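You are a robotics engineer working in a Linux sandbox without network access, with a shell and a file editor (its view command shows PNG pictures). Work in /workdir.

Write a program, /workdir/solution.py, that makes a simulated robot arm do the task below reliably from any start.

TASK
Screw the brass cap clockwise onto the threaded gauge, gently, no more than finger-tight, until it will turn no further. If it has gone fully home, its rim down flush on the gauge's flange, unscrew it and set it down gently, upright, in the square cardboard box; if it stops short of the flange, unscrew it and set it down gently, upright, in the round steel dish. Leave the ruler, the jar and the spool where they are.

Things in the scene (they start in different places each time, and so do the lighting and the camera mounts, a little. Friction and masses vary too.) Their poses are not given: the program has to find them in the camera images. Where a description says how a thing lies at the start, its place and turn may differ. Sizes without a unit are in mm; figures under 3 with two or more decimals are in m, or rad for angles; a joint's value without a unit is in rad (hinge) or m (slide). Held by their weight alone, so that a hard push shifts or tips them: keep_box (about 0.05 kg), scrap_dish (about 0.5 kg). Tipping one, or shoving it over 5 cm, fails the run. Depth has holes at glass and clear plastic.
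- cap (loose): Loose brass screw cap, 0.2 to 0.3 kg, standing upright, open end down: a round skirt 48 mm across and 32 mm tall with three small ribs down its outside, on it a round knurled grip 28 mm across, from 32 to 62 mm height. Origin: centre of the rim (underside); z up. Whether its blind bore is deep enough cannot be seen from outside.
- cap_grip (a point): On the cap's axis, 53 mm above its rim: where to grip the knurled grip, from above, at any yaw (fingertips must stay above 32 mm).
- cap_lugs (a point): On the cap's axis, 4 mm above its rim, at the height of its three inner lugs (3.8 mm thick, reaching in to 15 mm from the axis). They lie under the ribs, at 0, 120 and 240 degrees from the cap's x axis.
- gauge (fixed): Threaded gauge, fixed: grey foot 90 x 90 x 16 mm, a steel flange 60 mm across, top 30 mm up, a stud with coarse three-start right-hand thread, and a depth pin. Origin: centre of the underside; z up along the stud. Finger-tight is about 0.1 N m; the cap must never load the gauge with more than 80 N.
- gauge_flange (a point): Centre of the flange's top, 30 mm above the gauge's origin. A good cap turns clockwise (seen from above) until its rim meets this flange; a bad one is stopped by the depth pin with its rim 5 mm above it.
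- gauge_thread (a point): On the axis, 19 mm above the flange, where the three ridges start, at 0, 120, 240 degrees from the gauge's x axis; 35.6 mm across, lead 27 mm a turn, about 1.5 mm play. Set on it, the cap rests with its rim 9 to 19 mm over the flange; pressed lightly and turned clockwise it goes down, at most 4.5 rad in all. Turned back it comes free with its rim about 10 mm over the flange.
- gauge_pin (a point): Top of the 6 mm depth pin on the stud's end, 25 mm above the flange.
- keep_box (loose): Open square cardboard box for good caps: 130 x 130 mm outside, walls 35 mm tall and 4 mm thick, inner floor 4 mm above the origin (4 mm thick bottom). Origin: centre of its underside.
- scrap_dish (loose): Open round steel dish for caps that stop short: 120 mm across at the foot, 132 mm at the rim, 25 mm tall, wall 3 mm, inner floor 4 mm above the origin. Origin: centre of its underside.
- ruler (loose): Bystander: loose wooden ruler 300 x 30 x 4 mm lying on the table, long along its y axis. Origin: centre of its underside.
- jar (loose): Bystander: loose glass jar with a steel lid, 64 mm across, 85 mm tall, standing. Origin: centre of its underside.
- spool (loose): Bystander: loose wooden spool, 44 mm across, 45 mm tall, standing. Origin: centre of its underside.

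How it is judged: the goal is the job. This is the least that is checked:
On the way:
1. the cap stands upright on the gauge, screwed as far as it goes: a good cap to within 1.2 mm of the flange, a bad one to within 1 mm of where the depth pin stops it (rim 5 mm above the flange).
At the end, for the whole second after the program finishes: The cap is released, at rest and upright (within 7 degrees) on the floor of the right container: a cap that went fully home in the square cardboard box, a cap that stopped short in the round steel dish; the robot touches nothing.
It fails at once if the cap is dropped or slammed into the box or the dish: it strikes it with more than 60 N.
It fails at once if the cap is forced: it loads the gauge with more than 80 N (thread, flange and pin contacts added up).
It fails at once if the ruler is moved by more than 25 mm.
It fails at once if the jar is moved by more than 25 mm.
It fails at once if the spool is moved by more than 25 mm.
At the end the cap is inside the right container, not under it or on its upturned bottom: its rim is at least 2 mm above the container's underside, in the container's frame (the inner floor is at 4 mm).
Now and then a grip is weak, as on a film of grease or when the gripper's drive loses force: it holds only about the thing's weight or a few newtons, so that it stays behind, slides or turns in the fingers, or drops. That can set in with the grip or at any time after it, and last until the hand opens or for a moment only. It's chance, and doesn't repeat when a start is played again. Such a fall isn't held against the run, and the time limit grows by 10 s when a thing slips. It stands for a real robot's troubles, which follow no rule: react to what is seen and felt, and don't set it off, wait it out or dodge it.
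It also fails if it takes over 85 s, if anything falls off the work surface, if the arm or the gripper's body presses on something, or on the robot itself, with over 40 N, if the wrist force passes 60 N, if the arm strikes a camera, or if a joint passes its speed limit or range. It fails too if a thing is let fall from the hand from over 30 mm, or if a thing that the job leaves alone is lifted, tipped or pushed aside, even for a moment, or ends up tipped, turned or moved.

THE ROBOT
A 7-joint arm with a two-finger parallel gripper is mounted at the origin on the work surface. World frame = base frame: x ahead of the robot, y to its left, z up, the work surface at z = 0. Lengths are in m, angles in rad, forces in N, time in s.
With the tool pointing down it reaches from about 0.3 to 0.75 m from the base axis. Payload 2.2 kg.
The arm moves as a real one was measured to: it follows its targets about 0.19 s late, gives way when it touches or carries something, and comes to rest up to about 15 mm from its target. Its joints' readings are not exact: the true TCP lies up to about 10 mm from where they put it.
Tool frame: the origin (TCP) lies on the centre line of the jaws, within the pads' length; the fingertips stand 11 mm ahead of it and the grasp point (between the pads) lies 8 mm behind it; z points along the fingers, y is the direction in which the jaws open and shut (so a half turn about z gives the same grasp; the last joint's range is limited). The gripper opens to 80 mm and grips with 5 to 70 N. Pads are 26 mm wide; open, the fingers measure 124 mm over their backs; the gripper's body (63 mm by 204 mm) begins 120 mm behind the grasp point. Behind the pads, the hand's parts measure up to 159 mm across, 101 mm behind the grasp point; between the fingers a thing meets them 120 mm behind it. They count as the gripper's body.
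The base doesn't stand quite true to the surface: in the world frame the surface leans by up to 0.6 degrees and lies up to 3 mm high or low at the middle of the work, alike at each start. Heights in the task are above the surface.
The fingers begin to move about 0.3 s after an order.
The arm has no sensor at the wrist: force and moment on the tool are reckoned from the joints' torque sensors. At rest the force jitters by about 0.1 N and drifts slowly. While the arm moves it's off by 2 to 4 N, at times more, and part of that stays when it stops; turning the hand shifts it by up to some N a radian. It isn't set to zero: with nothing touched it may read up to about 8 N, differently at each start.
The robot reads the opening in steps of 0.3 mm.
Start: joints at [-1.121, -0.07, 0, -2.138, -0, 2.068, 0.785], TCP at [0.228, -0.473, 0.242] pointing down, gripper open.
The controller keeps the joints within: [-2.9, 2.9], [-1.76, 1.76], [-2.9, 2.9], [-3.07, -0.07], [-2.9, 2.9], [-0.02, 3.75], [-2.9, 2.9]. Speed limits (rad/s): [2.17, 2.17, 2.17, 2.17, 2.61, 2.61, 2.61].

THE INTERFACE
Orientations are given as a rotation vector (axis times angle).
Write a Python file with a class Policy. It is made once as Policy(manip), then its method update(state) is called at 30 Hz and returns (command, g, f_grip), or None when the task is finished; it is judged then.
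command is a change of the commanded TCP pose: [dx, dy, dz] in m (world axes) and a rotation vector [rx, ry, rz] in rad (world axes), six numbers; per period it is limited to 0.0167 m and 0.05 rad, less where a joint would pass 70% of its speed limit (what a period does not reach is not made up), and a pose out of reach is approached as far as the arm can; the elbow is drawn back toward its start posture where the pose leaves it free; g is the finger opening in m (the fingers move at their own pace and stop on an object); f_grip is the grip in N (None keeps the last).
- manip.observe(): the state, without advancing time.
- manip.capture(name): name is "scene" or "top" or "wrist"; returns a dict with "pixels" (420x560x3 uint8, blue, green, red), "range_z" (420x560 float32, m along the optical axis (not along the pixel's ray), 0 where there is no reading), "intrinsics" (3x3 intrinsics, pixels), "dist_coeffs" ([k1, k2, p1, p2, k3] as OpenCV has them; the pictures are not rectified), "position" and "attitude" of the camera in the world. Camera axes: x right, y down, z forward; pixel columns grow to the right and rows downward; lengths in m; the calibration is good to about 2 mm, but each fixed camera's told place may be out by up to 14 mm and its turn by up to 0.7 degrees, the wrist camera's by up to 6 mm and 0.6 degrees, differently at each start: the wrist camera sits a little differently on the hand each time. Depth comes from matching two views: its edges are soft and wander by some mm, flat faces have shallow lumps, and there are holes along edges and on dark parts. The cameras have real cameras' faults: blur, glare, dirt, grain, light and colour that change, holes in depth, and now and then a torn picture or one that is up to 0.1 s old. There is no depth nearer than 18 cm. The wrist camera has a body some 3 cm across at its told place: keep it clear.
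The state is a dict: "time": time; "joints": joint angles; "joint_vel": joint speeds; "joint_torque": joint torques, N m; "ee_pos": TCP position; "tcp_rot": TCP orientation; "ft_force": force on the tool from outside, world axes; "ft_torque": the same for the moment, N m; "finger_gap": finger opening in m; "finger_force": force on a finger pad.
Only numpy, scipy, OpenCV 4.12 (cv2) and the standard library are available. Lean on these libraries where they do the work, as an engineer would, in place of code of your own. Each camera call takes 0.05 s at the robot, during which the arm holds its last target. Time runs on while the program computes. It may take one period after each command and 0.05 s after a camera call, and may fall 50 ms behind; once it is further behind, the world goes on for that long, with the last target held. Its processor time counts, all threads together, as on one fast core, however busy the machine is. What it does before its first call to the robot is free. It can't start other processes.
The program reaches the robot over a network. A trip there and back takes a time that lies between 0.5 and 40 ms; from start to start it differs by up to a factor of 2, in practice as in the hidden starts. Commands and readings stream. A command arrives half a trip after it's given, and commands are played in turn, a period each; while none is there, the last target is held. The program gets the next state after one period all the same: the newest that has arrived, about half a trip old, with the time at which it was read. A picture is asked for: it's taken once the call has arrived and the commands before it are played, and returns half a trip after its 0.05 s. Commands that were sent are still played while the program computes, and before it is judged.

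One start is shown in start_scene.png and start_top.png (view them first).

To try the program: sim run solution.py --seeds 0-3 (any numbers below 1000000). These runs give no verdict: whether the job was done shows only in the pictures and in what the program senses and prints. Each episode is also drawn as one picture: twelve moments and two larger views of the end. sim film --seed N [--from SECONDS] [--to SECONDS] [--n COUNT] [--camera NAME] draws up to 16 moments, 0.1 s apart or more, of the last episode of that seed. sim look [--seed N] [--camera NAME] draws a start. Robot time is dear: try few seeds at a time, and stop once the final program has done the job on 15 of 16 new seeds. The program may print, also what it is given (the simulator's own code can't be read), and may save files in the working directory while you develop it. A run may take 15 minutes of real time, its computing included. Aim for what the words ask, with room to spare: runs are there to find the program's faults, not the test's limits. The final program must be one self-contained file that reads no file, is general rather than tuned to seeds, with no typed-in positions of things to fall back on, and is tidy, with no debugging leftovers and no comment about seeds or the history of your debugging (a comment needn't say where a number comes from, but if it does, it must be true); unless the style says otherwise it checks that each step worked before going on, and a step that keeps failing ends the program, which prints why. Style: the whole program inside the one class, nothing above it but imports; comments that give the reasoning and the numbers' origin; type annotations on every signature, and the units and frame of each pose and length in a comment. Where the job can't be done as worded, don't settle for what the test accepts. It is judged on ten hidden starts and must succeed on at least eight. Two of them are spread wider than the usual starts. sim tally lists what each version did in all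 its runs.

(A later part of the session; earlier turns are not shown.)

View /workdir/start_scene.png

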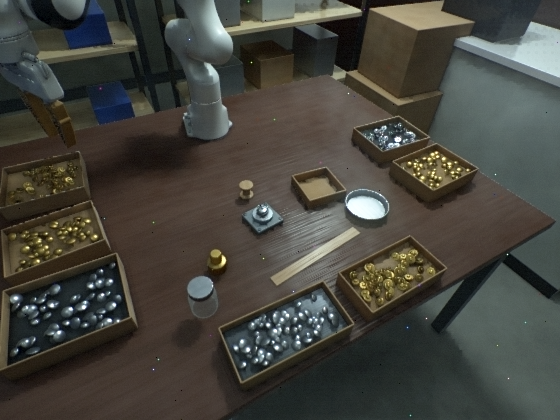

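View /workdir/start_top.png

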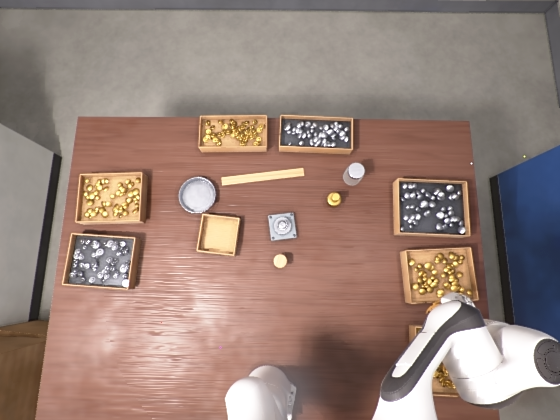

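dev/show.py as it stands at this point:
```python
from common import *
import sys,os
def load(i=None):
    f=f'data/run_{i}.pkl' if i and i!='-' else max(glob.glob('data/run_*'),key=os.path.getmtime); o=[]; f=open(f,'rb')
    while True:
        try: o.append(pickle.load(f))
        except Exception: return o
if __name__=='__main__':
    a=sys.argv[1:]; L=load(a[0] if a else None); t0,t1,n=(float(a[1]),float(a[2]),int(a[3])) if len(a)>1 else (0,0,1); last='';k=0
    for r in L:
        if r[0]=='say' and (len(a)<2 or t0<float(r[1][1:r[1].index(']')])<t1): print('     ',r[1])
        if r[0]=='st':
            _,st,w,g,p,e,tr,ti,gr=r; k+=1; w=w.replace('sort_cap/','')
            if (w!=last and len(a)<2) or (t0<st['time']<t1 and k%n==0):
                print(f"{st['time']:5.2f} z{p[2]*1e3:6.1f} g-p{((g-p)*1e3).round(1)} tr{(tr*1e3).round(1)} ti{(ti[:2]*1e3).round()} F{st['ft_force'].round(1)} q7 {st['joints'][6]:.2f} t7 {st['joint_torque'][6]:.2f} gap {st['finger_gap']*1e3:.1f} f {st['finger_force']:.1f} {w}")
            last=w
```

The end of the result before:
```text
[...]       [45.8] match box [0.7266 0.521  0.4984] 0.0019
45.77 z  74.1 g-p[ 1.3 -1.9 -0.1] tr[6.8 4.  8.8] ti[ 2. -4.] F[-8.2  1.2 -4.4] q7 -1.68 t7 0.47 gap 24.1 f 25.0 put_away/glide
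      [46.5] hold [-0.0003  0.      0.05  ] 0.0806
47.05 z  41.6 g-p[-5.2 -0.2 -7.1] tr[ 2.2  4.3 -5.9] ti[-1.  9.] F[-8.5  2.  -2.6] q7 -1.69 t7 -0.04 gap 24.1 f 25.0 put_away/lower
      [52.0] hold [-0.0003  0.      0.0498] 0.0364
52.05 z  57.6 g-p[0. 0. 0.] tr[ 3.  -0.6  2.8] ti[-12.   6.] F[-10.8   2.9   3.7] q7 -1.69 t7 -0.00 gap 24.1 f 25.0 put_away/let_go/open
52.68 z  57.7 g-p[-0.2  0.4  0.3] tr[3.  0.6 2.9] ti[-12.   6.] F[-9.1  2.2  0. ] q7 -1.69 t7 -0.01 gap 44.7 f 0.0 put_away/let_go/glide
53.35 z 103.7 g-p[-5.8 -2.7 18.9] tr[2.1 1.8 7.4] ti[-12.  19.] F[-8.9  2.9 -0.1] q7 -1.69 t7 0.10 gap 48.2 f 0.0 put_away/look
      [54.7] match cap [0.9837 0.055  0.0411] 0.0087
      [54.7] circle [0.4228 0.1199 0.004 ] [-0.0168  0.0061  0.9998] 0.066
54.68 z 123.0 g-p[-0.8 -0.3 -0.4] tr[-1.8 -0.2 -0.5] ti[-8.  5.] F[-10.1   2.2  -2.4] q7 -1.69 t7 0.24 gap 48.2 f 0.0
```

View /workdir/pics/film_18_1.png

```bash
cd /workdir; python3 dev/show.py - 12.7 16.9 3;echo; python3 dev/show.py - 27 42.6 4; echo; python3 dev/show.py - 47 52.2 6
```

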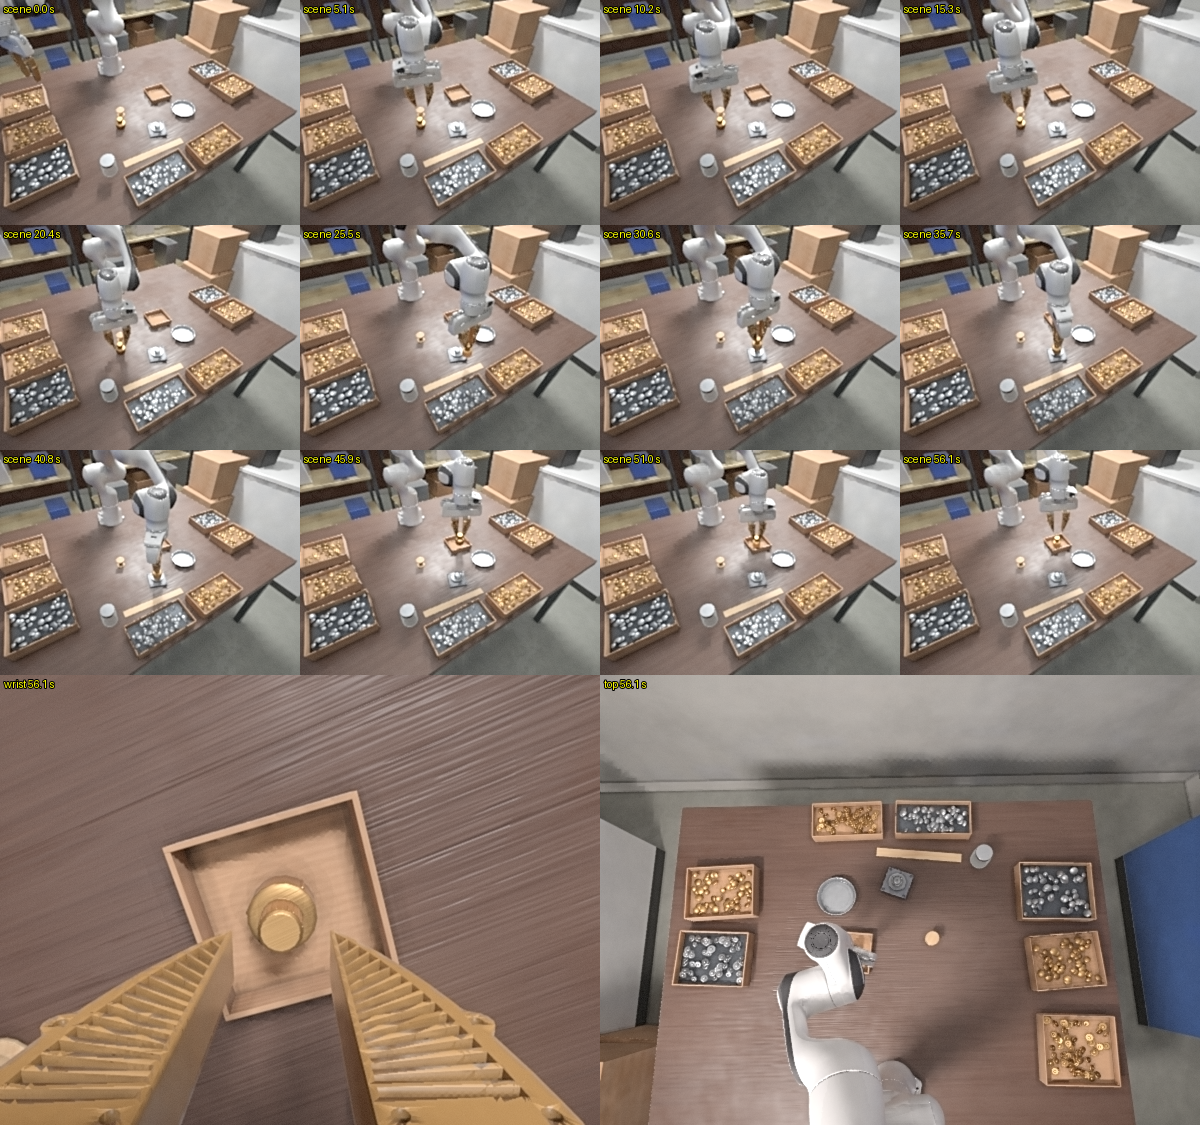

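```text
12.78 z 130.6 g-p[-1.  -2.6  0.6] tr[ 4.1 -8.5  2.3] ti[-7.  0.] F[-11.4   2.5  -0.3] q7 -2.40 t7 0.01 gap 48.2 f 0.0 find_cap/calibrate/calibrate/look
12.88 z 130.6 g-p[-0.9 -2.2  0.6] tr[ 3.3 -9.6  2.6] ti[-7.  0.] F[-10.2   2.1  -0.6] q7 -2.43 t7 -0.05 gap 48.2 f 0.0 find_cap/calibrate/calibrate/look
12.98 z 130.7 g-p[-0.6 -0.7  0.5] tr[ 3.4 -8.5  2.9] ti[-7.  0.] F[-9.1  1.6 -0.8] q7 -2.44 t7 -0.12 gap 48.2 f 0.0 find_cap/calibrate/calibrate/look
13.08 z 130.7 g-p[0.1 1.4 0.5] tr[ 4.4 -6.3  3.5] ti[-6.  0.] F[-9.4  1.8 -0.4] q7 -2.45 t7 -0.16 gap 48.2 f 0.0 find_cap/calibrate/calibrate/look
13.18 z 130.7 g-p[0.5 2.5 0.5] tr[ 5.3 -4.3  4. ] ti[-6.  0.] F[-9.8  1.3 -0.6] q7 -2.45 t7 -0.11 gap 48.2 f 0.0 find_cap/calibrate/calibrate/look
13.28 z 130.8 g-p[0.1 1.8 0.4] tr[ 5.1 -3.8  4.1] ti[-5.  0.] F[-9.4  1.8 -0.3] q7 -2.45 t7 -0.06 gap 48.2 f 0.0 find_cap/calibrate/calibrate/look
13.38 z 131.2 g-p[-1. -0.  0.] tr[ 3.7 -5.3  3.4] ti[-5.  1.] F[-9.1  0.9  0. ] q7 -2.45 t7 0.12 gap 48.2 f 0.0 find_cap/calibrate/calibrate/look
13.48 z 131.2 g-p[-1.6 -1.5 -0. ] tr[ 2.3 -7.3  3. ] ti[-4.  1.] F[-8.8  1.6  0.2] q7 -2.45 t7 0.01 gap 48.2 f 0.0 find_cap/calibrate/calibrate/look
13.58 z 131.2 g-p[-1.5 -1.1  0. ] tr[ 1.4 -7.8  3.1] ti[-3.  1.] F[-9.1  1.6  0.2] q7 -2.45 t7 -0.11 gap 48.2 f 0.0 find_cap/calibrate/calibrate/look
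13.68 z 131.1 g-p[-0.8  1.   0.1] tr[ 1.9 -6.   3.3] ti[-2.  0.] F[-8.7  2.2 -0.1] q7 -2.45 t7 -0.22 gap 48.2 f 0.0 find_cap/calibrate/calibrate/look
13.78 z 131.0 g-p[-0.   3.1  0.2] tr[ 2.9 -3.2  3.7] ti[-2. -0.] F[-8.6  2.5 -1.5] q7 -2.46 t7 -0.26 gap 48.2 f 0.0 find_cap/calibrate/calibrate/look
13.88 z 131.0 g-p[0.  3.3 0.2] tr[ 3.4 -1.4  3.9] ti[-1. -0.] F[-8.4  2.6 -1.7] q7 -2.46 t7 -0.18 gap 48.2 f 0.0 find_cap/calibrate/calibrate/look
13.98 z 131.0 g-p[-0.7  1.2  0.2] tr[ 2.4 -2.5  4.1] ti[-1. -1.] F[-8.8  2.3 -1.4] q7 -2.46 t7 0.05 gap 48.2 f 0.0 find_cap/calibrate/calibrate/look
14.08 z 131.0 g-p[-1.4 -1.3  0.2] tr[ 1.  -4.9  4.4] ti[-0. -1.] F[-8.8  2.3 -0.9] q7 -2.46 t7 0.11 gap 48.2 f 0.0 find_cap/calibrate/calibrate/look
14.18 z 130.9 g-p[-1.7 -1.9  0.3] tr[-0.1 -6.7  4.8] ti[ 0. -1.] F[-8.4  2.1 -1.1] q7 -2.46 t7 -0.01 gap 48.2 f 0.0 find_cap/calibrate/calibrate/look
14.28 z 130.9 g-p[-1.1 -0.2  0.3] tr[-0.2 -5.7  5.2] ti[ 1. -1.] F[-9.6  2.7 -1.2] q7 -2.46 t7 -0.19 gap 48.2 f 0.0 find_cap/calibrate/calibrate/look
14.38 z 130.8 g-p[-0.2  2.5  0.4] tr[ 0.8 -2.9  5.6] ti[ 2. -2.] F[-10.3   2.1  -1.7] q7 -2.46 t7 -0.17 gap 48.2 f 0.0 find_cap/calibrate/calibrate/look
14.48 z 130.8 g-p[0.3 3.8 0.4] tr[ 1.8 -0.3  6.1] ti[ 2. -2.] F[-10.4   2.2  -2. ] q7 -2.46 t7 -0.12 gap 48.2 f 0.0 find_cap/calibrate/calibrate/look
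14.58 z 130.8 g-p[-0.2  2.4  0.4] tr[1.4 0.  6.5] ti[ 3. -2.] F[-9.9  2.2 -1.9] q7 -2.46 t7 0.04 gap 48.2 f 0.0 find_cap/calibrate/calibrate/look
14.68 z 130.8 g-p[-1.1 -0.4  0.4] tr[ 0.1 -2.2  6.9] ti[ 3. -2.] F[-9.6  2.4 -1.5] q7 -2.46 t7 0.17 gap 48.2 f 0.0 find_cap/calibrate/calibrate/look
      [14.8] match cap [0.9845 0.8997 0.    ] 0.0041
      [14.8] circle [ 0.5356 -0.189   0.0041] [-0.0127  0.0214  0.9997] 0.0622
14.86 z 130.9 g-p[-1.7 -2.   0.3] tr[-1.3 -4.7  7.1] ti[ 4. -2.] F[-9.5  2.3 -1.5] q7 -2.46 t7 0.01 gap 48.2 f 0.0 find_cap/calibrate/calibrate/look
14.96 z 131.2 g-p[-1.2 -0.1  0. ] tr[-1.5 -3.5  6.5] ti[ 4. -2.] F[-10.    2.6  -1.2] q7 -2.46 t7 -0.12 gap 48.2 f 0.0 find_cap/calibrate/calibrate/look
15.06 z 131.4 g-p[-0.5  2.  -0.2] tr[-0.8 -1.1  5.7] ti[ 5. -2.] F[-9.7  1.9 -1.7] q7 -2.46 t7 -0.14 gap 48.2 f 0.0 find_cap/calibrate/calibrate/look
15.16 z 131.4 g-p[-0.3  2.8 -0.2] tr[-0.2  0.8  5.4] ti[ 5. -2.] F[-10.    1.   -0.8] q7 -2.46 t7 0.02 gap 48.2 f 0.0 find_cap/calibrate/calibrate/look
15.26 z 131.4 g-p[-0.7  1.6 -0.2] tr[-1.   0.7  5.2] ti[ 6. -2.] F[-9.5  1.  -2.1] q7 -2.46 t7 0.14 gap 48.2 f 0.0 find_cap/calibrate/calibrate/look
15.36 z 131.4 g-p[-1.4 -0.6 -0.2] tr[-2.3 -1.3  5. ] ti[ 6. -2.] F[-9.4  0.6 -1.5] q7 -2.46 t7 0.27 gap 48.2 f 0.0 find_cap/calibrate/calibrate/look
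15.46 z 131.4 g-p[-1.8 -1.8 -0.2] tr[-3.5 -3.3  4.9] ti[ 6. -2.] F[-9.2  0.5 -1.3] q7 -2.46 t7 0.19 gap 48.2 f 0.0 find_cap/calibrate/calibrate/look
15.56 z 131.4 g-p[-1.5 -0.9 -0.2] tr[-4.2 -3.2  4.7] ti[ 7. -2.] F[-9.3  0.6 -1.8] q7 -2.46 t7 0.03 gap 48.2 f 0.0 find_cap/calibrate/calibrate/look
15.66 z 131.3 g-p[-0.7  1.4 -0.1] tr[-3.5 -1.   4.7] ti[ 7. -3.] F[-9.8  0.8 -2.3] q7 -2.46 t7 -0.07 gap 48.2 f 0.0 find_cap/calibrate/calibrate/look
15.76 z 131.3 g-p[-0.1  3.1 -0.1] tr[-2.6  1.6  4.6] ti[ 8. -3.] F[-10.3   1.7  -2. ] q7 -2.46 t7 -0.10 gap 48.2 f 0.0 find_cap/calibrate/calibrate/look
15.86 z 131.3 g-p[-0.3  2.6 -0.1] tr[-2.7  2.7  4.4] ti[ 8. -3.] F[-11.1   1.4  -2.2] q7 -2.46 t7 0.10 gap 48.2 f 0.0 find_cap/calibrate/calibrate/look
15.96 z 131.3 g-p[-1.   0.4 -0.1] tr[-3.9  1.1  4.4] ti[ 8. -3.] F[-11.4   1.3  -1.9] q7 -2.46 t7 0.24 gap 48.2 f 0.0 find_cap/calibrate/calibrate/look
16.06 z 131.2 g-p[-1.6 -1.7  0. ] tr[-5.2 -1.3  4.5] ti[ 8. -3.] F[-11.7   0.3  -1.1] q7 -2.46 t7 0.35 gap 48.2 f 0.0 find_cap/calibrate/calibrate/look
16.16 z 130.9 g-p[-1.2 -1.8  0.3] tr[-5.7 -2.7  5.3] ti[ 8. -4.] F[-11.4   0.3  -1.2] q7 -2.46 t7 0.20 gap 48.2 f 0.0 find_cap/calibrate/calibrate/look
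16.26 z 130.6 g-p[-0.2  0.3  0.6] tr[-4.7 -1.1  6.1] ti[ 8. -5.] F[-11.6   1.2  -0.7] q7 -2.46 t7 -0.05 gap 48.2 f 0.0 find_cap/calibrate/calibrate/look
16.36 z 130.7 g-p[0.5 2.5 0.5] tr[-3.5  1.6  6.6] ti[ 9. -5.] F[-11.    1.1  -1.1] q7 -2.46 t7 -0.07 gap 48.2 f 0.0 find_cap/calibrate/calibrate/look
16.46 z 131.1 g-p[0.6 3.  0.1] tr[-2.8  3.5  6.1] ti[ 9. -4.] F[-11.    0.8  -1. ] q7 -2.46 t7 0.05 gap 48.2 f 0.0 find_cap/calibrate/calibrate/look
16.56 z 131.5 g-p[-0.1  1.6 -0.4] tr[-3.7  3.1  5.2] ti[10. -3.] F[-11.1   0.8  -1.2] q7 -2.46 t7 0.20 gap 48.2 f 0.0 find_cap/calibrate/calibrate/look
16.66 z 131.7 g-p[-0.9 -0.7 -0.5] tr[-4.9  1.   4.4] ti[10. -3.] F[-11.3   1.5  -0.3] q7 -2.46 t7 0.25 gap 48.2 f 0.0 find_cap/calibrate/calibrate/look
16.76 z 131.5 g-p[-1.1 -1.8 -0.3] tr[-6.  -1.   4.2] ti[10. -3.] F[-11.4   0.9  -0. ] q7 -2.46 t7 0.20 gap 48.2 f 0.0 find_cap/calibrate/calibrate/look
      [16.8] match cap [0.983  0.8857 0.    ] 0.0042
      [16.8] circle [ 0.5356 -0.1893  0.0042] [-0.0126  0.0213  0.9997] 0.0621
      [16.8] mount [0.0016 0.0034 0.    ] [-0.0033  0.0042  0.    ] [ 0.5336 -0.1843  0.0037]

27.07 z  75.2 g-p[-26.2   2.8   3.7] tr[-5.6 -6.6  9.9] ti[ 25. -17.] F[-7.5 -0.4 -3.5] q7 -2.46 t7 0.05 gap 25.1 f 25.0 seat/glide
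27.20 z  77.1 g-p[-9.5  5.2  1.8] tr[-1.  -3.8  9.1] ti[ 26. -19.] F[-8.4 -1.4 -4.7] q7 -2.46 t7 0.12 gap 25.1 f 25.0 seat/settle
27.33 z  79.2 g-p[ 0.5  5.6 -0.3] tr[ 5.8 -0.9  7. ] ti[ 26. -20.] F[-8.9 -0.3 -5. ] q7 -2.46 t7 0.08 gap 25.1 f 25.0 seat/settle
27.47 z  80.1 g-p[ 0.7  5.4 -1.2] tr[7.  1.3 5.2] ti[ 26. -15.] F[-8.7 -0.3 -5.8] q7 -2.46 t7 0.06 gap 25.1 f 25.0 seat/settle
27.60 z  80.3 g-p[-1.2  5.2 -1.4] tr[4.4 3.6 3.9] ti[26. -9.] F[-9.4 -0.4 -4.8] q7 -2.46 t7 0.02 gap 25.1 f 25.0 seat/settle
27.73 z  78.9 g-p[-1.7  3.7  0. ] tr[2.4 4.4 4.9] ti[22. -6.] F[-9.3 -0.3 -3.6] q7 -2.46 t7 -0.07 gap 25.1 f 25.0 seat/settle
27.87 z  76.3 g-p[-0.6  1.6  2.7] tr[2.8 3.  8. ] ti[17. -6.] F[-8.7  0.6 -3.8] q7 -2.46 t7 -0.24 gap 25.1 f 25.0 seat/settle
28.00 z  75.4 g-p[0.1 0.4 3.5] tr[ 4.   1.6 10.7] ti[12. -7.] F[-8.4  0.5 -3.7] q7 -2.46 t7 -0.30 gap 25.1 f 25.0 seat/settle
28.13 z  76.3 g-p[-0.2  0.1  2.7] tr[ 3.3  0.8 11.8] ti[ 9. -5.] F[-8.1  0.5 -4.3] q7 -2.46 t7 -0.29 gap 25.1 f 25.0 seat/settle
28.27 z  78.0 g-p[-0.8  1.2  0.9] tr[ 2.   2.3 10.4] ti[ 7. -3.] F[-7.8  0.3 -4.8] q7 -2.47 t7 -0.28 gap 25.1 f 25.0 seat/settle
28.40 z  79.3 g-p[-1.3  2.1 -0.4] tr[0.6 4.3 8.7] ti[ 5. -1.] F[-7.2 -0.4 -4.9] q7 -2.47 t7 -0.25 gap 25.1 f 25.0 seat/settle
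28.53 z  79.1 g-p[-1.   1.8 -0.2] tr[-0.2  5.5  8.4] ti[ 5. -1.] F[-7.7 -0.5 -4.9] q7 -2.47 t7 -0.19 gap 25.1 f 25.0 seat/settle
28.67 z  78.0 g-p[0.2 1.2 0.9] tr[ 1.2  5.9 10. ] ti[ 4. -3.] F[-7.7 -0.9 -5.2] q7 -2.47 t7 -0.13 gap 25.1 f 25.0 seat/settle
28.80 z  77.6 g-p[0.6 0.3 1.3] tr[ 2.5  4.8 11.5] ti[ 3. -4.] F[-7.4 -0.8 -5.1] q7 -2.47 t7 -0.12 gap 25.1 f 25.0 seat/settle
      [28.9] hold [-0.0003  0.      0.0523] 0.1061
28.93 z  78.4 g-p[0.4 0.1 0.4] tr[ 2.7  4.1 11.5] ti[ 3. -3.] F[-7.3 -0.3 -5.8] q7 -2.47 t7 -0.20 gap 25.1 f 25.0 seat/lower
29.13 z  79.5 g-p[-0.   0.1 -2.4] tr[1.7 4.2 9.4] ti[ 3. -2.] F[-6.9  0.7 -5.7] q7 -2.47 t7 -0.29 gap 25.1 f 25.0 seat/lower
29.27 z  79.5 g-p[ 0.  0. -4.] tr[1.6 4.1 7.3] ti[ 3. -2.] F[-6.8  0.5 -5.6] q7 -2.47 t7 -0.29 gap 25.1 f 25.0 seat/lower
29.40 z  78.5 g-p[ 1.1 -0.1 -4.5] tr[3.1 3.8 5.4] ti[ 3. -4.] F[-7.6  0.4 -5.6] q7 -2.47 t7 -0.27 gap 25.1 f 25.0 seat/lower
29.53 z  76.5 g-p[ 2.3 -0.2 -4.1] tr[5.3 3.2 4.4] ti[ 3. -5.] F[-6.9  0.6 -4.1] q7 -2.47 t7 -0.28 gap 25.1 f 25.0 seat/lower
29.67 z  74.8 g-p[ 2.6 -0.3 -2.7] tr[7.2 2.6 3.8] ti[ 3. -5.] F[-6.7  0.5 -3.6] q7 -2.47 t7 -0.28 gap 25.1 f 25.0 seat/lower
29.80 z  73.0 g-p[ 2.2 -0.3 -1.1] tr[8.3 2.2 5. ] ti[ 3. -4.] F[-8.  -0.3 -4.3] q7 -2.47 t7 -0.22 gap 25.1 f 25.0 seat/lower
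29.93 z  71.5 g-p[ 2.1 -0.3  0.1] tr[9.6 1.8 6.6] ti[ 3. -5.] F[-8.  -0.2 -4.3] q7 -2.47 t7 -0.22 gap 25.1 f 25.0 seat/lower
30.07 z  71.4 g-p[ 2.1 -0.4 -0.1] tr[11.   1.3  6.9] ti[ 2. -5.] F[-8.3 -0.4 -3.9] q7 -2.47 t7 -0.22 gap 25.1 f 25.0 seat/lower
30.20 z  71.5 g-p[ 1.9 -0.3 -0.5] tr[12.2  0.9  6.1] ti[ 2. -4.] F[-8.3  0.  -4.3] q7 -2.47 t7 -0.26 gap 25.1 f 25.0 seat/lower
30.33 z  71.9 g-p[ 1.5 -0.1 -2.5] tr[12.9  1.3  4.5] ti[ 3. -4.] F[-8.8  0.4 -4.4] q7 -2.47 t7 -0.28 gap 25.1 f 25.0 seat/lower
30.47 z  71.4 g-p[ 1.1  0.1 -3.5] tr[13.3  1.9  2.7] ti[ 3. -3.] F[-7.9  1.2 -4.2] q7 -2.47 t7 -0.35 gap 25.1 f 25.0 seat/lower
30.60 z  68.7 g-p[ 0.7  0.  -2.4] tr[13.3  1.8  3.4] ti[ 2. -4.] F[-7.9  1.5 -4.2] q7 -2.47 t7 -0.35 gap 25.1 f 25.0 seat/lower
30.73 z  65.3 g-p[ 0.5 -0.1 -0.6] tr[13.2  1.6  5.8] ti[ 2. -4.] F[-8.2  1.8 -4.5] q7 -2.47 t7 -0.38 gap 25.1 f 25.0 seat/lower
30.87 z  63.6 g-p[ 0.5 -0.1 -0.5] tr[13.8  1.5  7.5] ti[ 2. -5.] F[-7.8  1.1 -3.9] q7 -2.47 t7 -0.35 gap 25.1 f 25.0 seat/lower
31.00 z  64.1 g-p[-0.2 -0.1 -2.7] tr[13.   1.4  5.6] ti[ 2. -4.] F[-7.8  1.  -3.8] q7 -2.47 t7 -0.33 gap 25.1 f 25.0 seat/lower
31.13 z  64.3 g-p[-0.6 -0.1 -4.5] tr[11.8  1.3  3. ] ti[ 2. -3.] F[-8.3  0.9 -3.9] q7 -2.47 t7 -0.31 gap 25.1 f 25.0 seat/lower
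31.27 z  62.3 g-p[-0.8 -0.2 -3.9] tr[10.7  0.9  1.8] ti[ 2. -3.] F[-8.5  0.2 -3.4] q7 -2.47 t7 -0.27 gap 25.1 f 25.0 seat/lower
31.40 z  58.5 g-p[-1.2  0.  -1.5] tr[9.4 1.3 1.8] ti[ 2. -4.] F[-8.4 -0.7 -3.7] q7 -2.47 t7 -0.19 gap 25.1 f 25.0 seat/lower
31.53 z  55.3 g-p[-1.3  0.3  0.3] tr[8.2 2.2 1.8] ti[ 2. -5.] F[-9.2 -1.2 -3.6] q7 -2.47 t7 -0.14 gap 25.1 f 25.0 seat/lower
31.67 z  53.8 g-p[-1.4  0.2  0.5] tr[7.1 2.5 1.8] ti[ 2. -5.] F[-9.9 -0.6 -3.2] q7 -2.47 t7 -0.17 gap 25.1 f 25.0 seat/lower
31.80 z  53.1 g-p[-1.3  0.2 -0.1] tr[6.  2.6 1.8] ti[ 2. -5.] F[-10.3  -0.2  -3.3] q7 -2.47 t7 -0.17 gap 25.1 f 25.0 seat/lower
31.93 z  52.1 g-p[-1.   0.1 -0.4] tr[5.5 2.6 1.8] ti[ 2. -4.] F[-9.9  0.1 -2.1] q7 -2.47 t7 -0.21 gap 25.1 f 25.0 seat/lower
32.07 z  51.9 g-p[-1.4  0.  -1.6] tr[4.1 2.6 1.8] ti[ 2. -2.] F[-10.1   0.1  -1.2] q7 -2.47 t7 -0.21 gap 25.1 f 25.0 seat/lower
32.20 z  51.7 g-p[-1.6 -0.  -2.7] tr[2.8 2.4 1.8] ti[ 1. -1.] F[-10.6  -0.1  -0.2] q7 -2.47 t7 -0.21 gap 25.1 f 25.0 seat/lower
32.33 z  51.5 g-p[-1.9 -0.1 -3.8] tr[1.3 2.3 1.8] ti[1. 0.] F[-10.6  -0.    1.4] q7 -2.47 t7 -0.21 gap 25.1 f 25.0 seat/lower
32.47 z  51.3 g-p[-2.4 -0.1 -5. ] tr[-0.4  2.2  1.8] ti[1. 2.] F[-11.    0.3   3.3] q7 -2.47 t7 -0.22 gap 25.1 f 25.0 seat/lower
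32.60 z  51.1 g-p[-2.6 -0.1 -6.2] tr[-2.1  1.9  1.8] ti[1. 4.] F[-11.4  -0.1   3.9] q7 -2.47 t7 -0.20 gap 25.1 f 25.0 seat/lower
32.73 z  51.1 g-p[-2.5 -0.2 -7. ] tr[-3.6  1.7  1.8] ti[1. 7.] F[-11.3  -0.2   4.7] q7 -2.47 t7 -0.20 gap 25.1 f 25.0 seat/lower
32.87 z  51.1 g-p[-2.4 -0.2 -7. ] tr[-5.   1.4  1.8] ti[ 1. 10.] F[-10.5   0.2   4.7] q7 -2.47 t7 -0.22 gap 25.1 f 25.0 seat/lower
33.00 z  51.2 g-p[-2.2 -0.2 -7. ] tr[-6.2  1.3  1.8] ti[ 1. 13.] F[-10.3  -0.    4.8] q7 -2.47 t7 -0.20 gap 25.1 f 25.0 seat/lower
33.13 z  50.7 g-p[-2.1  0.2 -6.5] tr[-7.4  1.7  1.8] ti[ 1. 16.] F[-9.9 -0.4  4.2] q7 -2.47 t7 -0.19 gap 26.2 f 5.0 grade/screw_down/wait
33.27 z  50.7 g-p[-1.6  0.3 -6.5] tr[-8.3  2.6  1.8] ti[ 1. 17.] F[-9.7 -0.5  0.6] q7 -2.47 t7 -0.20 gap 26.2 f 5.0 grade/screw_down/wait
33.40 z  49.1 g-p[ 0.2  0.4 -4.9] tr[-6.2  3.2  1.8] ti[ 1. 16.] F[-9.1 -1.3  2.7] q7 -2.47 t7 -0.12 gap 26.5 f 5.0 grade/screw_down/wait
33.53 z  49.2 g-p[ 0.5  0.3 -5.3] tr[-5.1  3.5  1.8] ti[ 1. 15.] F[-9.5 -0.3  2.1] q7 -2.47 t7 -0.14 gap 26.5 f 5.0 grade/screw_down
33.67 z  49.2 g-p[ 0.5  0.1 -6.4] tr[-4.5  3.4  1.8] ti[ 0. 15.] F[-9.5 -1.   1.7] q7 -2.47 t7 0.74 gap 26.5 f 5.0 grade/screw_down
33.80 z  49.1 g-p[ 0.7  0.3 -7. ] tr[-3.7  3.5  1.8] ti[-5. 15.] F[-9.6  0.   1.7] q7 -2.42 t7 0.68 gap 26.5 f 5.0 grade/screw_down
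33.93 z  48.6 g-p[ 1.4  1.2 -7. ] tr[-2.2  5.1  1.8] ti[-8. 14.] F[-9.6  0.7  1.7] q7 -2.32 t7 0.63 gap 26.5 f 5.0 grade/screw_down
34.07 z  48.2 g-p[ 2.   0.2 -7. ] tr[-0.5  4.7  1.8] ti[-8. 13.] F[-8.7  0.5  1. ] q7 -2.20 t7 0.64 gap 26.5 f 5.0 grade/screw_down
34.20 z  47.9 g-p[ 2.2 -1.2 -6.9] tr[1.2 2.8 1.8] ti[-7. 13.] F[-9.3  2.1  0.8] q7 -2.08 t7 0.63 gap 26.2 f 5.0 grade/screw_down
34.33 z  47.2 g-p[ 2.5 -1.1 -6.9] tr[2.8 1.7 1.8] ti[-7. 12.] F[-9.9  1.5  1.6] q7 -1.95 t7 0.84 gap 26.2 f 5.0 grade/screw_down
34.47 z  46.6 g-p[ 2.9 -0.  -7. ] tr[4.6 2.9 1.8] ti[-9. 11.] F[-9.5  2.7  1.2] q7 -1.83 t7 0.83 gap 26.5 f 5.0 grade/screw_down
34.60 z  45.9 g-p[ 3.2  0.5 -7. ] tr[6.5 4.2 1.8] ti[-10.  10.] F[-8.6  4.6  2.3] q7 -1.70 t7 0.78 gap 26.5 f 5.0 grade/screw_down
34.73 z  45.3 g-p[ 3.1 -0.5 -6.9] tr[8.3 3.  1.8] ti[-10.  10.] F[-8.4  4.7 -0.4] q7 -1.57 t7 0.84 gap 26.5 f 5.0 grade/screw_down
34.87 z  44.8 g-p[ 2.3 -0.6 -7. ] tr[9.2 2.  1.8] ti[-9. 10.] F[-6.8  6.2  0.2] q7 -1.44 t7 0.72 gap 26.2 f 5.0 grade/screw_down
35.00 z  44.0 g-p[ 1.3  0.7 -7. ] tr[8.4 3.5 1.8] ti[-8. 10.] F[-8.1  5.6  2.7] q7 -1.32 t7 0.89 gap 26.2 f 5.0 grade/screw_down
35.13 z  43.3 g-p[ 1.   1.4 -7. ] tr[8.3 5.3 1.8] ti[-8. 10.] F[-7.9  8.5  3.1] q7 -1.19 t7 0.97 gap 26.2 f 5.0 grade/screw_down
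35.27 z  42.9 g-p[ 1.   0.1 -7. ] tr[9.4 4.4 1.8] ti[-8. 10.] F[-7.4  6.6  2. ] q7 -1.06 t7 0.91 gap 26.5 f 5.0 grade/screw_down
35.40 z  42.5 g-p[ 1.1 -0.8 -7. ] tr[10.4  2.7  1.8] ti[-7. 10.] F[-7.7  5.5  1. ] q7 -0.93 t7 0.99 gap 26.5 f 5.0 grade/screw_down
35.53 z  41.9 g-p[ 0.9 -0.5 -7. ] tr[11.1  2.4  1.8] ti[-8. 10.] F[-6.6  7.2  1.7] q7 -0.80 t7 0.98 gap 26.5 f 5.0 grade/screw_down
35.67 z  41.3 g-p[ 0.2  0.2 -7. ] tr[10.2  3.4  1.8] ti[-9. 10.] F[-5.   8.2  1.9] q7 -0.68 t7 0.95 gap 26.5 f 5.1 grade/screw_down
35.80 z  40.6 g-p[-0.1  0.4 -7. ] tr[9.3 4.3 1.8] ti[-10.  10.] F[-4.7  8.2  3.2] q7 -0.55 t7 0.99 gap 26.5 f 5.1 grade/screw_down
35.93 z  40.2 g-p[-0.3 -0.7 -7. ] tr[8.5 2.8 1.8] ti[-10.  10.] F[-2.4  6.7  2.6] q7 -0.42 t7 0.90 gap 26.5 f 5.0 grade/screw_down
36.07 z  39.7 g-p[-0.2 -0.8 -7. ] tr[8.4 1.8 1.8] ti[-9.  9.] F[-1.3  7.   1.6] q7 -0.29 t7 0.83 gap 26.5 f 5.0 grade/screw_down
36.20 z  39.0 g-p[ 0.1 -0.  -7. ] tr[9.2 2.4 1.8] ti[-10.   9.] F[-2.   7.7  1.3] q7 -0.16 t7 0.94 gap 26.5 f 5.0 grade/screw_down
36.33 z  38.3 g-p[ 0.3  0.3 -7. ] tr[10.1  3.5  1.8] ti[-11.   8.] F[-1.5  6.2  1.1] q7 -0.03 t7 0.84 gap 26.5 f 5.1 grade/screw_down
36.47 z  37.7 g-p[ 0.3 -0.3 -7. ] tr[10.6  2.4  1.8] ti[-11.   8.] F[-0.3  4.8  1.6] q7 0.10 t7 0.73 gap 26.5 f 5.0 grade/screw_down
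36.60 z  37.2 g-p[-0.3 -0.7 -7. ] tr[9.5 1.3 1.8] ti[-11.   8.] F[2.4 4.3 0.4] q7 0.23 t7 0.64 gap 26.5 f 5.0 grade/screw_down
36.73 z  36.5 g-p[-0.4 -0.4 -6.6] tr[8.6 1.3 1.8] ti[-11.   8.] F[1.1 4.  2.4] q7 0.36 t7 0.66 gap 26.5 f 5.0 grade/screw_down
36.87 z  36.1 g-p[-0.3  0.  -6.1] tr[8.5 2.2 1.8] ti[-12.   8.] F[0.9 2.9 1.4] q7 0.49 t7 0.57 gap 26.5 f 5.0 grade/screw_down
37.00 z  35.5 g-p[-0.1 -0.3 -5.5] tr[8.7 1.5 1.8] ti[-12.   7.] F[2.  1.7 2.1] q7 0.62 t7 0.53 gap 26.5 f 5.0 grade/screw_down
37.13 z  35.0 g-p[ 0.   0.  -5.1] tr[9.1 1.7 1.8] ti[-11.   7.] F[ 2.2  2.6 -0. ] q7 0.75 t7 0.60 gap 26.5 f 5.0 grade/screw_down
37.27 z  34.4 g-p[ 0.2  0.1 -4.4] tr[9.7 2.2 1.8] ti[-11.   6.] F[ 2.3  1.9 -0.4] q7 0.88 t7 0.58 gap 26.5 f 5.0 grade/screw_down
37.40 z  33.9 g-p[ 0.3  0.  -4. ] tr[10.4  2.1  1.8] ti[-11.   6.] F[ 3.5  1.3 -1.5] q7 1.01 t7 0.63 gap 26.5 f 5.0 grade/screw_down
37.53 z  33.3 g-p[ 0.5  0.3 -3.3] tr[11.4  2.8  1.8] ti[-11.   5.] F[2.2 0.2 0.5] q7 1.14 t7 0.51 gap 26.5 f 5.0 grade/screw_down
37.67 z  32.8 g-p[ 0.2  0.2 -2.9] tr[11.2  3.1  1.8] ti[-11.   5.] F[ 1.8 -1.5 -1.3] q7 1.27 t7 0.42 gap 26.2 f 5.0 grade/screw_down
37.80 z  32.3 g-p[-0.3  0.1 -2.4] tr[10.2  3.1  1.8] ti[-10.   5.] F[ 1.2 -1.4  0. ] q7 1.40 t7 0.39 gap 26.5 f 5.0 grade/screw_down/wait
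37.93 z  32.0 g-p[-0.4 -0.6 -2.1] tr[9.4 1.8 1.8] ti[-10.   5.] F[ 1.3 -1.  -0.5] q7 1.53 t7 0.21 gap 26.5 f 5.0 grade/screw_down/wait
38.07 z  32.0 g-p[-0.4 -0.8 -2. ] tr[8.9 0.7 1.8] ti[-10.   5.] F[ 1.4 -1.6 -0.7] q7 1.59 t7 0.39 gap 26.5 f 5.0 grade/screw_down/wait
38.20 z  31.9 g-p[-0.4 -0.7 -2. ] tr[ 8.4 -0.   1.8] ti[-10.   5.] F[ 1.7 -1.8 -0.6] q7 1.61 t7 0.47 gap 26.5 f 5.0 grade/screw_down/wait
      [38.3] hold [-0.0003  0.      0.0505] 0.0616
38.41 z  33.4 g-p[-0.8 -0.8  0.2] tr[ 7.7 -0.9  1.8] ti[-16.   5.] F[-0.5 -2.9  4.4] q7 1.62 t7 0.54 gap 24.1 f 25.3 unscrew/wait
38.54 z  33.5 g-p[-0.9 -1.   0.1] tr[ 6.5 -2.   1.8] ti[-20.   6.] F[ 0.1 -3.   2.2] q7 1.62 t7 0.55 gap 24.1 f 25.0 unscrew/wait
38.67 z  33.5 g-p[-0.9 -1.2  0.1] tr[ 5.5 -3.2  1.8] ti[-25.   6.] F[ 0.4 -2.6  2.5] q7 1.62 t7 0.57 gap 24.1 f 25.0 unscrew/wait
38.81 z  33.5 g-p[-0.8 -1.3  1.4] tr[ 4.7 -4.3  1.8] ti[-28.   6.] F[ 1.4 -2.2  2. ] q7 1.62 t7 0.57 gap 24.1 f 25.0 unscrew
38.94 z  33.6 g-p[-0.7 -1.2  4. ] tr[ 4.2 -5.4  1.8] ti[-28.   5.] F[ 2.3 -2.1  0.8] q7 1.62 t7 -0.45 gap 24.1 f 25.0 unscrew
39.08 z  33.7 g-p[-0.2 -1.1  6.6] tr[ 4.9 -6.4  1.8] ti[-25.   3.] F[ 1.9 -1.1  0.6] q7 1.56 t7 -0.34 gap 24.1 f 25.0 unscrew
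39.21 z  34.0 g-p[-0.  -0.5  8.9] tr[ 5.7 -6.   1.8] ti[-25.   2.] F[ 2.  -0.4 -1.1] q7 1.46 t7 -0.29 gap 24.1 f 25.0 unscrew
39.34 z  34.6 g-p[ 0.   0.3 11. ] tr[ 6.  -4.8  1.8] ti[-26.   2.] F[ 2.2  0.2 -2.3] q7 1.34 t7 -0.22 gap 24.1 f 25.0 unscrew
39.48 z  35.3 g-p[-0.1  0.1 13. ] tr[ 5.7 -4.6  1.8] ti[-27.   2.] F[ 0.6  0.8 -3.1] q7 1.22 t7 -0.29 gap 24.1 f 25.0 unscrew
39.61 z  36.5 g-p[-0.5 -0.5 14. ] tr[ 4.6 -5.8  1.8] ti[-26.   3.] F[ 3.8  1.4 -3.5] q7 1.10 t7 -0.10 gap 24.1 f 25.0 unscrew
39.74 z  37.9 g-p[-1.1 -0.3 14. ] tr[ 3.3 -6.   1.8] ti[-25.   5.] F[ 2.   2.1 -6.2] q7 0.98 t7 -0.16 gap 24.1 f 25.0 unscrew
39.88 z  38.4 g-p[-1.2 -0.1 14. ] tr[ 2.1 -5.7  1.8] ti[-26.   5.] F[-0.3  2.4 -6.1] q7 0.86 t7 -0.26 gap 24.1 f 25.0 unscrew
40.01 z  39.0 g-p[-1.4 -0.5 14. ] tr[ 0.9 -6.7  1.8] ti[-27.   6.] F[ 1.9  3.5 -6.6] q7 0.73 t7 -0.08 gap 24.1 f 25.0 unscrew
40.14 z  39.7 g-p[-1.7 -0.5 14. ] tr[-0.5 -7.3  1.8] ti[-28.   7.] F[ 1.2  5.3 -5.3] q7 0.61 t7 -0.02 gap 24.1 f 25.0 unscrew
40.27 z  40.2 g-p[-1.9 -0.8 14. ] tr[-1.9 -8.5  1.8] ti[-30.   8.] F[-0.2  5.4 -7.1] q7 0.48 t7 -0.03 gap 24.1 f 25.0 unscrew
40.41 z  40.8 g-p[-1.6 -0.6 14. ] tr[-3.  -9.   1.8] ti[-31.   8.] F[-0.2  7.6 -4.9] q7 0.35 t7 0.12 gap 24.1 f 25.0 unscrew
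40.54 z  41.4 g-p[-0.9 -0.5 14. ] tr[-2.5 -9.4  1.8] ti[-33.   8.] F[ 1.7  8.  -5.9] q7 0.22 t7 0.08 gap 24.1 f 25.0 unscrew
40.67 z  42.1 g-p[-0.5 -0.2 14. ] tr[-1.9 -9.   1.8] ti[-34.   9.] F[ 0.8  8.1 -5. ] q7 0.09 t7 0.12 gap 24.1 f 25.0 unscrew
40.81 z  42.6 g-p[-0.7 -0.3 14. ] tr[-2.8 -9.5  1.8] ti[-34.  10.] F[ 0.4  8.9 -6.7] q7 -0.03 t7 0.13 gap 24.1 f 25.0 unscrew
40.94 z  43.3 g-p[-1.  -0.7 14. ] tr[ -4.  -10.6   1.8] ti[-35.  11.] F[-0.3  8.8 -4.5] q7 -0.16 t7 0.11 gap 24.1 f 25.0 unscrew
41.08 z  43.9 g-p[-0.5 -0.  14. ] tr[-3.7 -9.6  1.8] ti[-35.  11.] F[-0.7  9.2 -6.4] q7 -0.29 t7 0.14 gap 24.1 f 25.0 unscrew
41.21 z  44.3 g-p[-0.6 -0.  14. ] tr[-4.1 -9.4  1.8] ti[-37.  11.] F[-1.7  8.5 -4.7] q7 -0.42 t7 0.11 gap 24.1 f 25.0 unscrew
41.34 z  45.2 g-p[-1.  -0.6 14. ] tr[ -5.4 -10.5   1.8] ti[-37.  13.] F[-3.   9.8 -5.4] q7 -0.55 t7 0.22 gap 24.1 f 25.0 unscrew
41.48 z  45.8 g-p[-0.9 -0.5 14. ] tr[ -6.3 -11.1   1.8] ti[-37.  14.] F[-5.9  9.3 -4.6] q7 -0.68 t7 0.39 gap 24.1 f 25.0 unscrew
41.61 z  47.2 g-p[-0.9  0.4 14. ] tr[ -7.3 -10.    1.8] ti[-38.  15.] F[-5.1  8.9 -4.5] q7 -0.81 t7 0.25 gap 24.1 f 25.0 unscrew
41.74 z  49.3 g-p[-0.2  1.9 14. ] tr[-6.6 -7.8  1.8] ti[-37.  17.] F[-5.7  7.4 -3. ] q7 -0.94 t7 0.18 gap 24.1 f 25.0 unscrew
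41.88 z  52.1 g-p[-0.2  2.1 13.8] tr[-6.4 -6.2  1.8] ti[-36.  20.] F[-6.7  6.  -4.2] q7 -1.07 t7 0.22 gap 24.1 f 25.0 unscrew
42.01 z  54.7 g-p[-0.8  1.4 13.8] tr[-7.6 -5.7  1.8] ti[-34.  22.] F[-5.7  8.1 -4. ] q7 -1.20 t7 0.06 gap 24.1 f 25.0 unscrew
42.14 z  57.3 g-p[-0.9 -0.  14. ] tr[-8.6 -7.2  1.8] ti[-34.  23.] F[-7.7  5.7 -4.1] q7 -1.33 t7 0.16 gap 24.1 f 25.0 unscrew
42.27 z  59.9 g-p[-0.3 -0.4 14.5] tr[-8.  -8.5  3.8] ti[-35.  22.] F[-8.2  4.9 -4.4] q7 -1.46 t7 0.17 gap 24.1 f 25.0 unscrew/glide
42.41 z  62.7 g-p[ 0.7  1.2 16.3] tr[-6.6 -6.7  8.6] ti[-35.  21.] F[-8.2  5.3 -4.5] q7 -1.58 t7 0.22 gap 24.1 f 25.0 unscrew/glide
      [42.4] hold [-0.0003  0.      0.0501] 0.0922

47.15 z  30.8 g-p[-2.5 -0.2  3.4] tr[2.8 4.7 1.4] ti[-4.  9.] F[-9.1  2.8 -3.3] q7 -1.69 t7 0.06 gap 24.1 f 25.0 put_away/lower
47.35 z  23.9 g-p[ 2.2 -1.1  9. ] tr[ 8.5  3.9 13.7] ti[-3.  0.] F[-10.4   1.4  -5.3] q7 -1.69 t7 0.18 gap 24.1 f 25.0 put_away/lower
47.55 z  32.1 g-p[-5.6 -2.2 -0.3] tr[0.8 0.9 8.8] ti[-7. 16.] F[-9.5  1.3 -3.3] q7 -1.69 t7 0.06 gap 24.1 f 25.0 put_away/lower
47.75 z  33.5 g-p[-5.7 -0.5 -2.1] tr[-4.3  2.2  4.9] ti[-8. 18.] F[-7.7  1.7 -3.2] q7 -1.69 t7 -0.05 gap 24.1 f 25.0 put_away/lower
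47.95 z  28.7 g-p[ 2.5 -0.2  1.3] tr[2.1 3.1 9.3] ti[-4.  5.] F[-7.5  3.  -3. ] q7 -1.69 t7 -0.02 gap 24.1 f 25.0 put_away/lower
48.15 z  28.7 g-p[ 2.9 -0.8  0.9] tr[ 5.6  1.3 10.6] ti[-5.  5.] F[-7.   3.  -2.1] q7 -1.69 t7 -0.14 gap 24.1 f 25.0 put_away/lower
48.35 z  29.8 g-p[ 0.4  1.2 -2. ] tr[3.9 3.9 8.4] ti[-6.  8.] F[-7.4  3.  -2.2] q7 -1.69 t7 -0.21 gap 24.1 f 25.0 put_away/lower
48.55 z  30.0 g-p[ 0.5  0.  -4.5] tr[3.9 3.9 4.9] ti[-6.  8.] F[-7.5  2.5 -2.8] q7 -1.69 t7 0.07 gap 24.1 f 25.0 put_away/lower
48.75 z  29.2 g-p[ 1.5 -1.6 -5.5] tr[6.1 0.7 1. ] ti[-6.  7.] F[-8.4  3.1 -2.6] q7 -1.69 t7 0.02 gap 24.1 f 25.0 put_away/lower
48.95 z  24.9 g-p[ 0.9  1.  -2.6] tr[6.8 3.3 2.1] ti[-7.  4.] F[-8.4  2.  -1.3] q7 -1.69 t7 -0.10 gap 24.1 f 25.0 put_away/lower
49.15 z  21.3 g-p[1.4 1.  0.3] tr[8.2 4.9 5.2] ti[-7.  2.] F[-7.8  1.2 -1.2] q7 -1.69 t7 0.10 gap 24.1 f 25.0 put_away/lower
49.35 z  21.4 g-p[ 1.8 -1.4 -0.2] tr[10.5  1.9  4.9] ti[-8.  2.] F[-8.3  1.6 -2.7] q7 -1.69 t7 0.11 gap 24.1 f 25.0 put_away/lower
49.55 z  22.0 g-p[ 0.1  0.4 -2.2] tr[9.  2.8 2.7] ti[-8.  4.] F[-7.9  1.5 -2.8] q7 -1.69 t7 -0.08 gap 24.1 f 25.0 put_away/lower
49.75 z  21.1 g-p[-0.3  1.1 -2.4] tr[7.5 5.  0.6] ti[-9.  4.] F[-8.   0.7 -1.9] q7 -1.69 t7 0.12 gap 24.1 f 25.0 put_away/lower
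49.95 z  17.8 g-p[ 0.6 -1.7 -1.2] tr[8.8 1.7 2.6] ti[-9.  3.] F[-8.6  0.6 -1.7] q7 -1.69 t7 0.26 gap 24.1 f 25.0 put_away/lower
50.15 z  16.2 g-p[ 0.4 -0.2  0. ] tr[9.6 1.7 4.5] ti[-9.  2.] F[-9.4  1.4 -1.4] q7 -1.69 t7 -0.00 gap 24.1 f 25.0 put_away/lower
50.35 z  16.2 g-p[-0.1  1.6 -1.7] tr[8.3 4.9 2.8] ti[-9.  2.] F[-9.4  1.9 -1.3] q7 -1.69 t7 0.05 gap 24.1 f 25.0 put_away/lower
50.55 z  15.7 g-p[ 0.2 -1.  -3.2] tr[8.9 2.6 2.8] ti[-10.   3.] F[-9.   1.   0.1] q7 -1.69 t7 0.27 gap 24.1 f 25.0 put_away/lower
50.75 z  13.7 g-p[ 0.  -1.2 -3.2] tr[9.1 0.8 2.8] ti[-10.   3.] F[-8.7  0.2  0.3] q7 -1.69 t7 0.12 gap 24.1 f 25.0 put_away/lower
50.95 z  11.5 g-p[-0.6  1.  -2.9] tr[7.5 3.6 2.8] ti[-10.   2.] F[-8.2  1.5 -0.8] q7 -1.69 t7 -0.05 gap 24.1 f 25.0 put_away/lower
51.15 z   9.6 g-p[-0.2 -0.3 -3. ] tr[7.5 2.9 2.8] ti[-10.   2.] F[-8.2  1.9 -1.3] q7 -1.69 t7 0.14 gap 24.1 f 25.0 put_away/lower
51.35 z   8.0 g-p[ 0.1 -1.5 -3.5] tr[8.3 0.2 2.8] ti[-10.   2.] F[-10.    2.4   1.1] q7 -1.69 t7 0.09 gap 24.1 f 25.0 put_away/lower
51.55 z   8.0 g-p[-1.3 -0.3 -5.5] tr[6.1 0.7 2.8] ti[-11.   4.] F[-10.    2.9  -0.6] q7 -1.69 t7 -0.04 gap 24.1 f 25.0 put_away/lower
51.75 z   7.9 g-p[-1.5 -0.3 -7. ] tr[4.  0.9 2.8] ti[-11.   5.] F[-10.2   2.6   0.6] q7 -1.69 t7 0.05 gap 24.1 f 25.0 put_away/lower
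51.95 z   7.6 g-p[-1.2 -0.7 -7. ] tr[ 2.8 -0.7  2.8] ti[-11.   5.] F[-10.6   2.6   3.1] q7 -1.69 t7 0.02 gap 24.1 f 25.0 put_away/lower
      [52.0] hold [-0.0003  0.      0.0498] 0.0364
```

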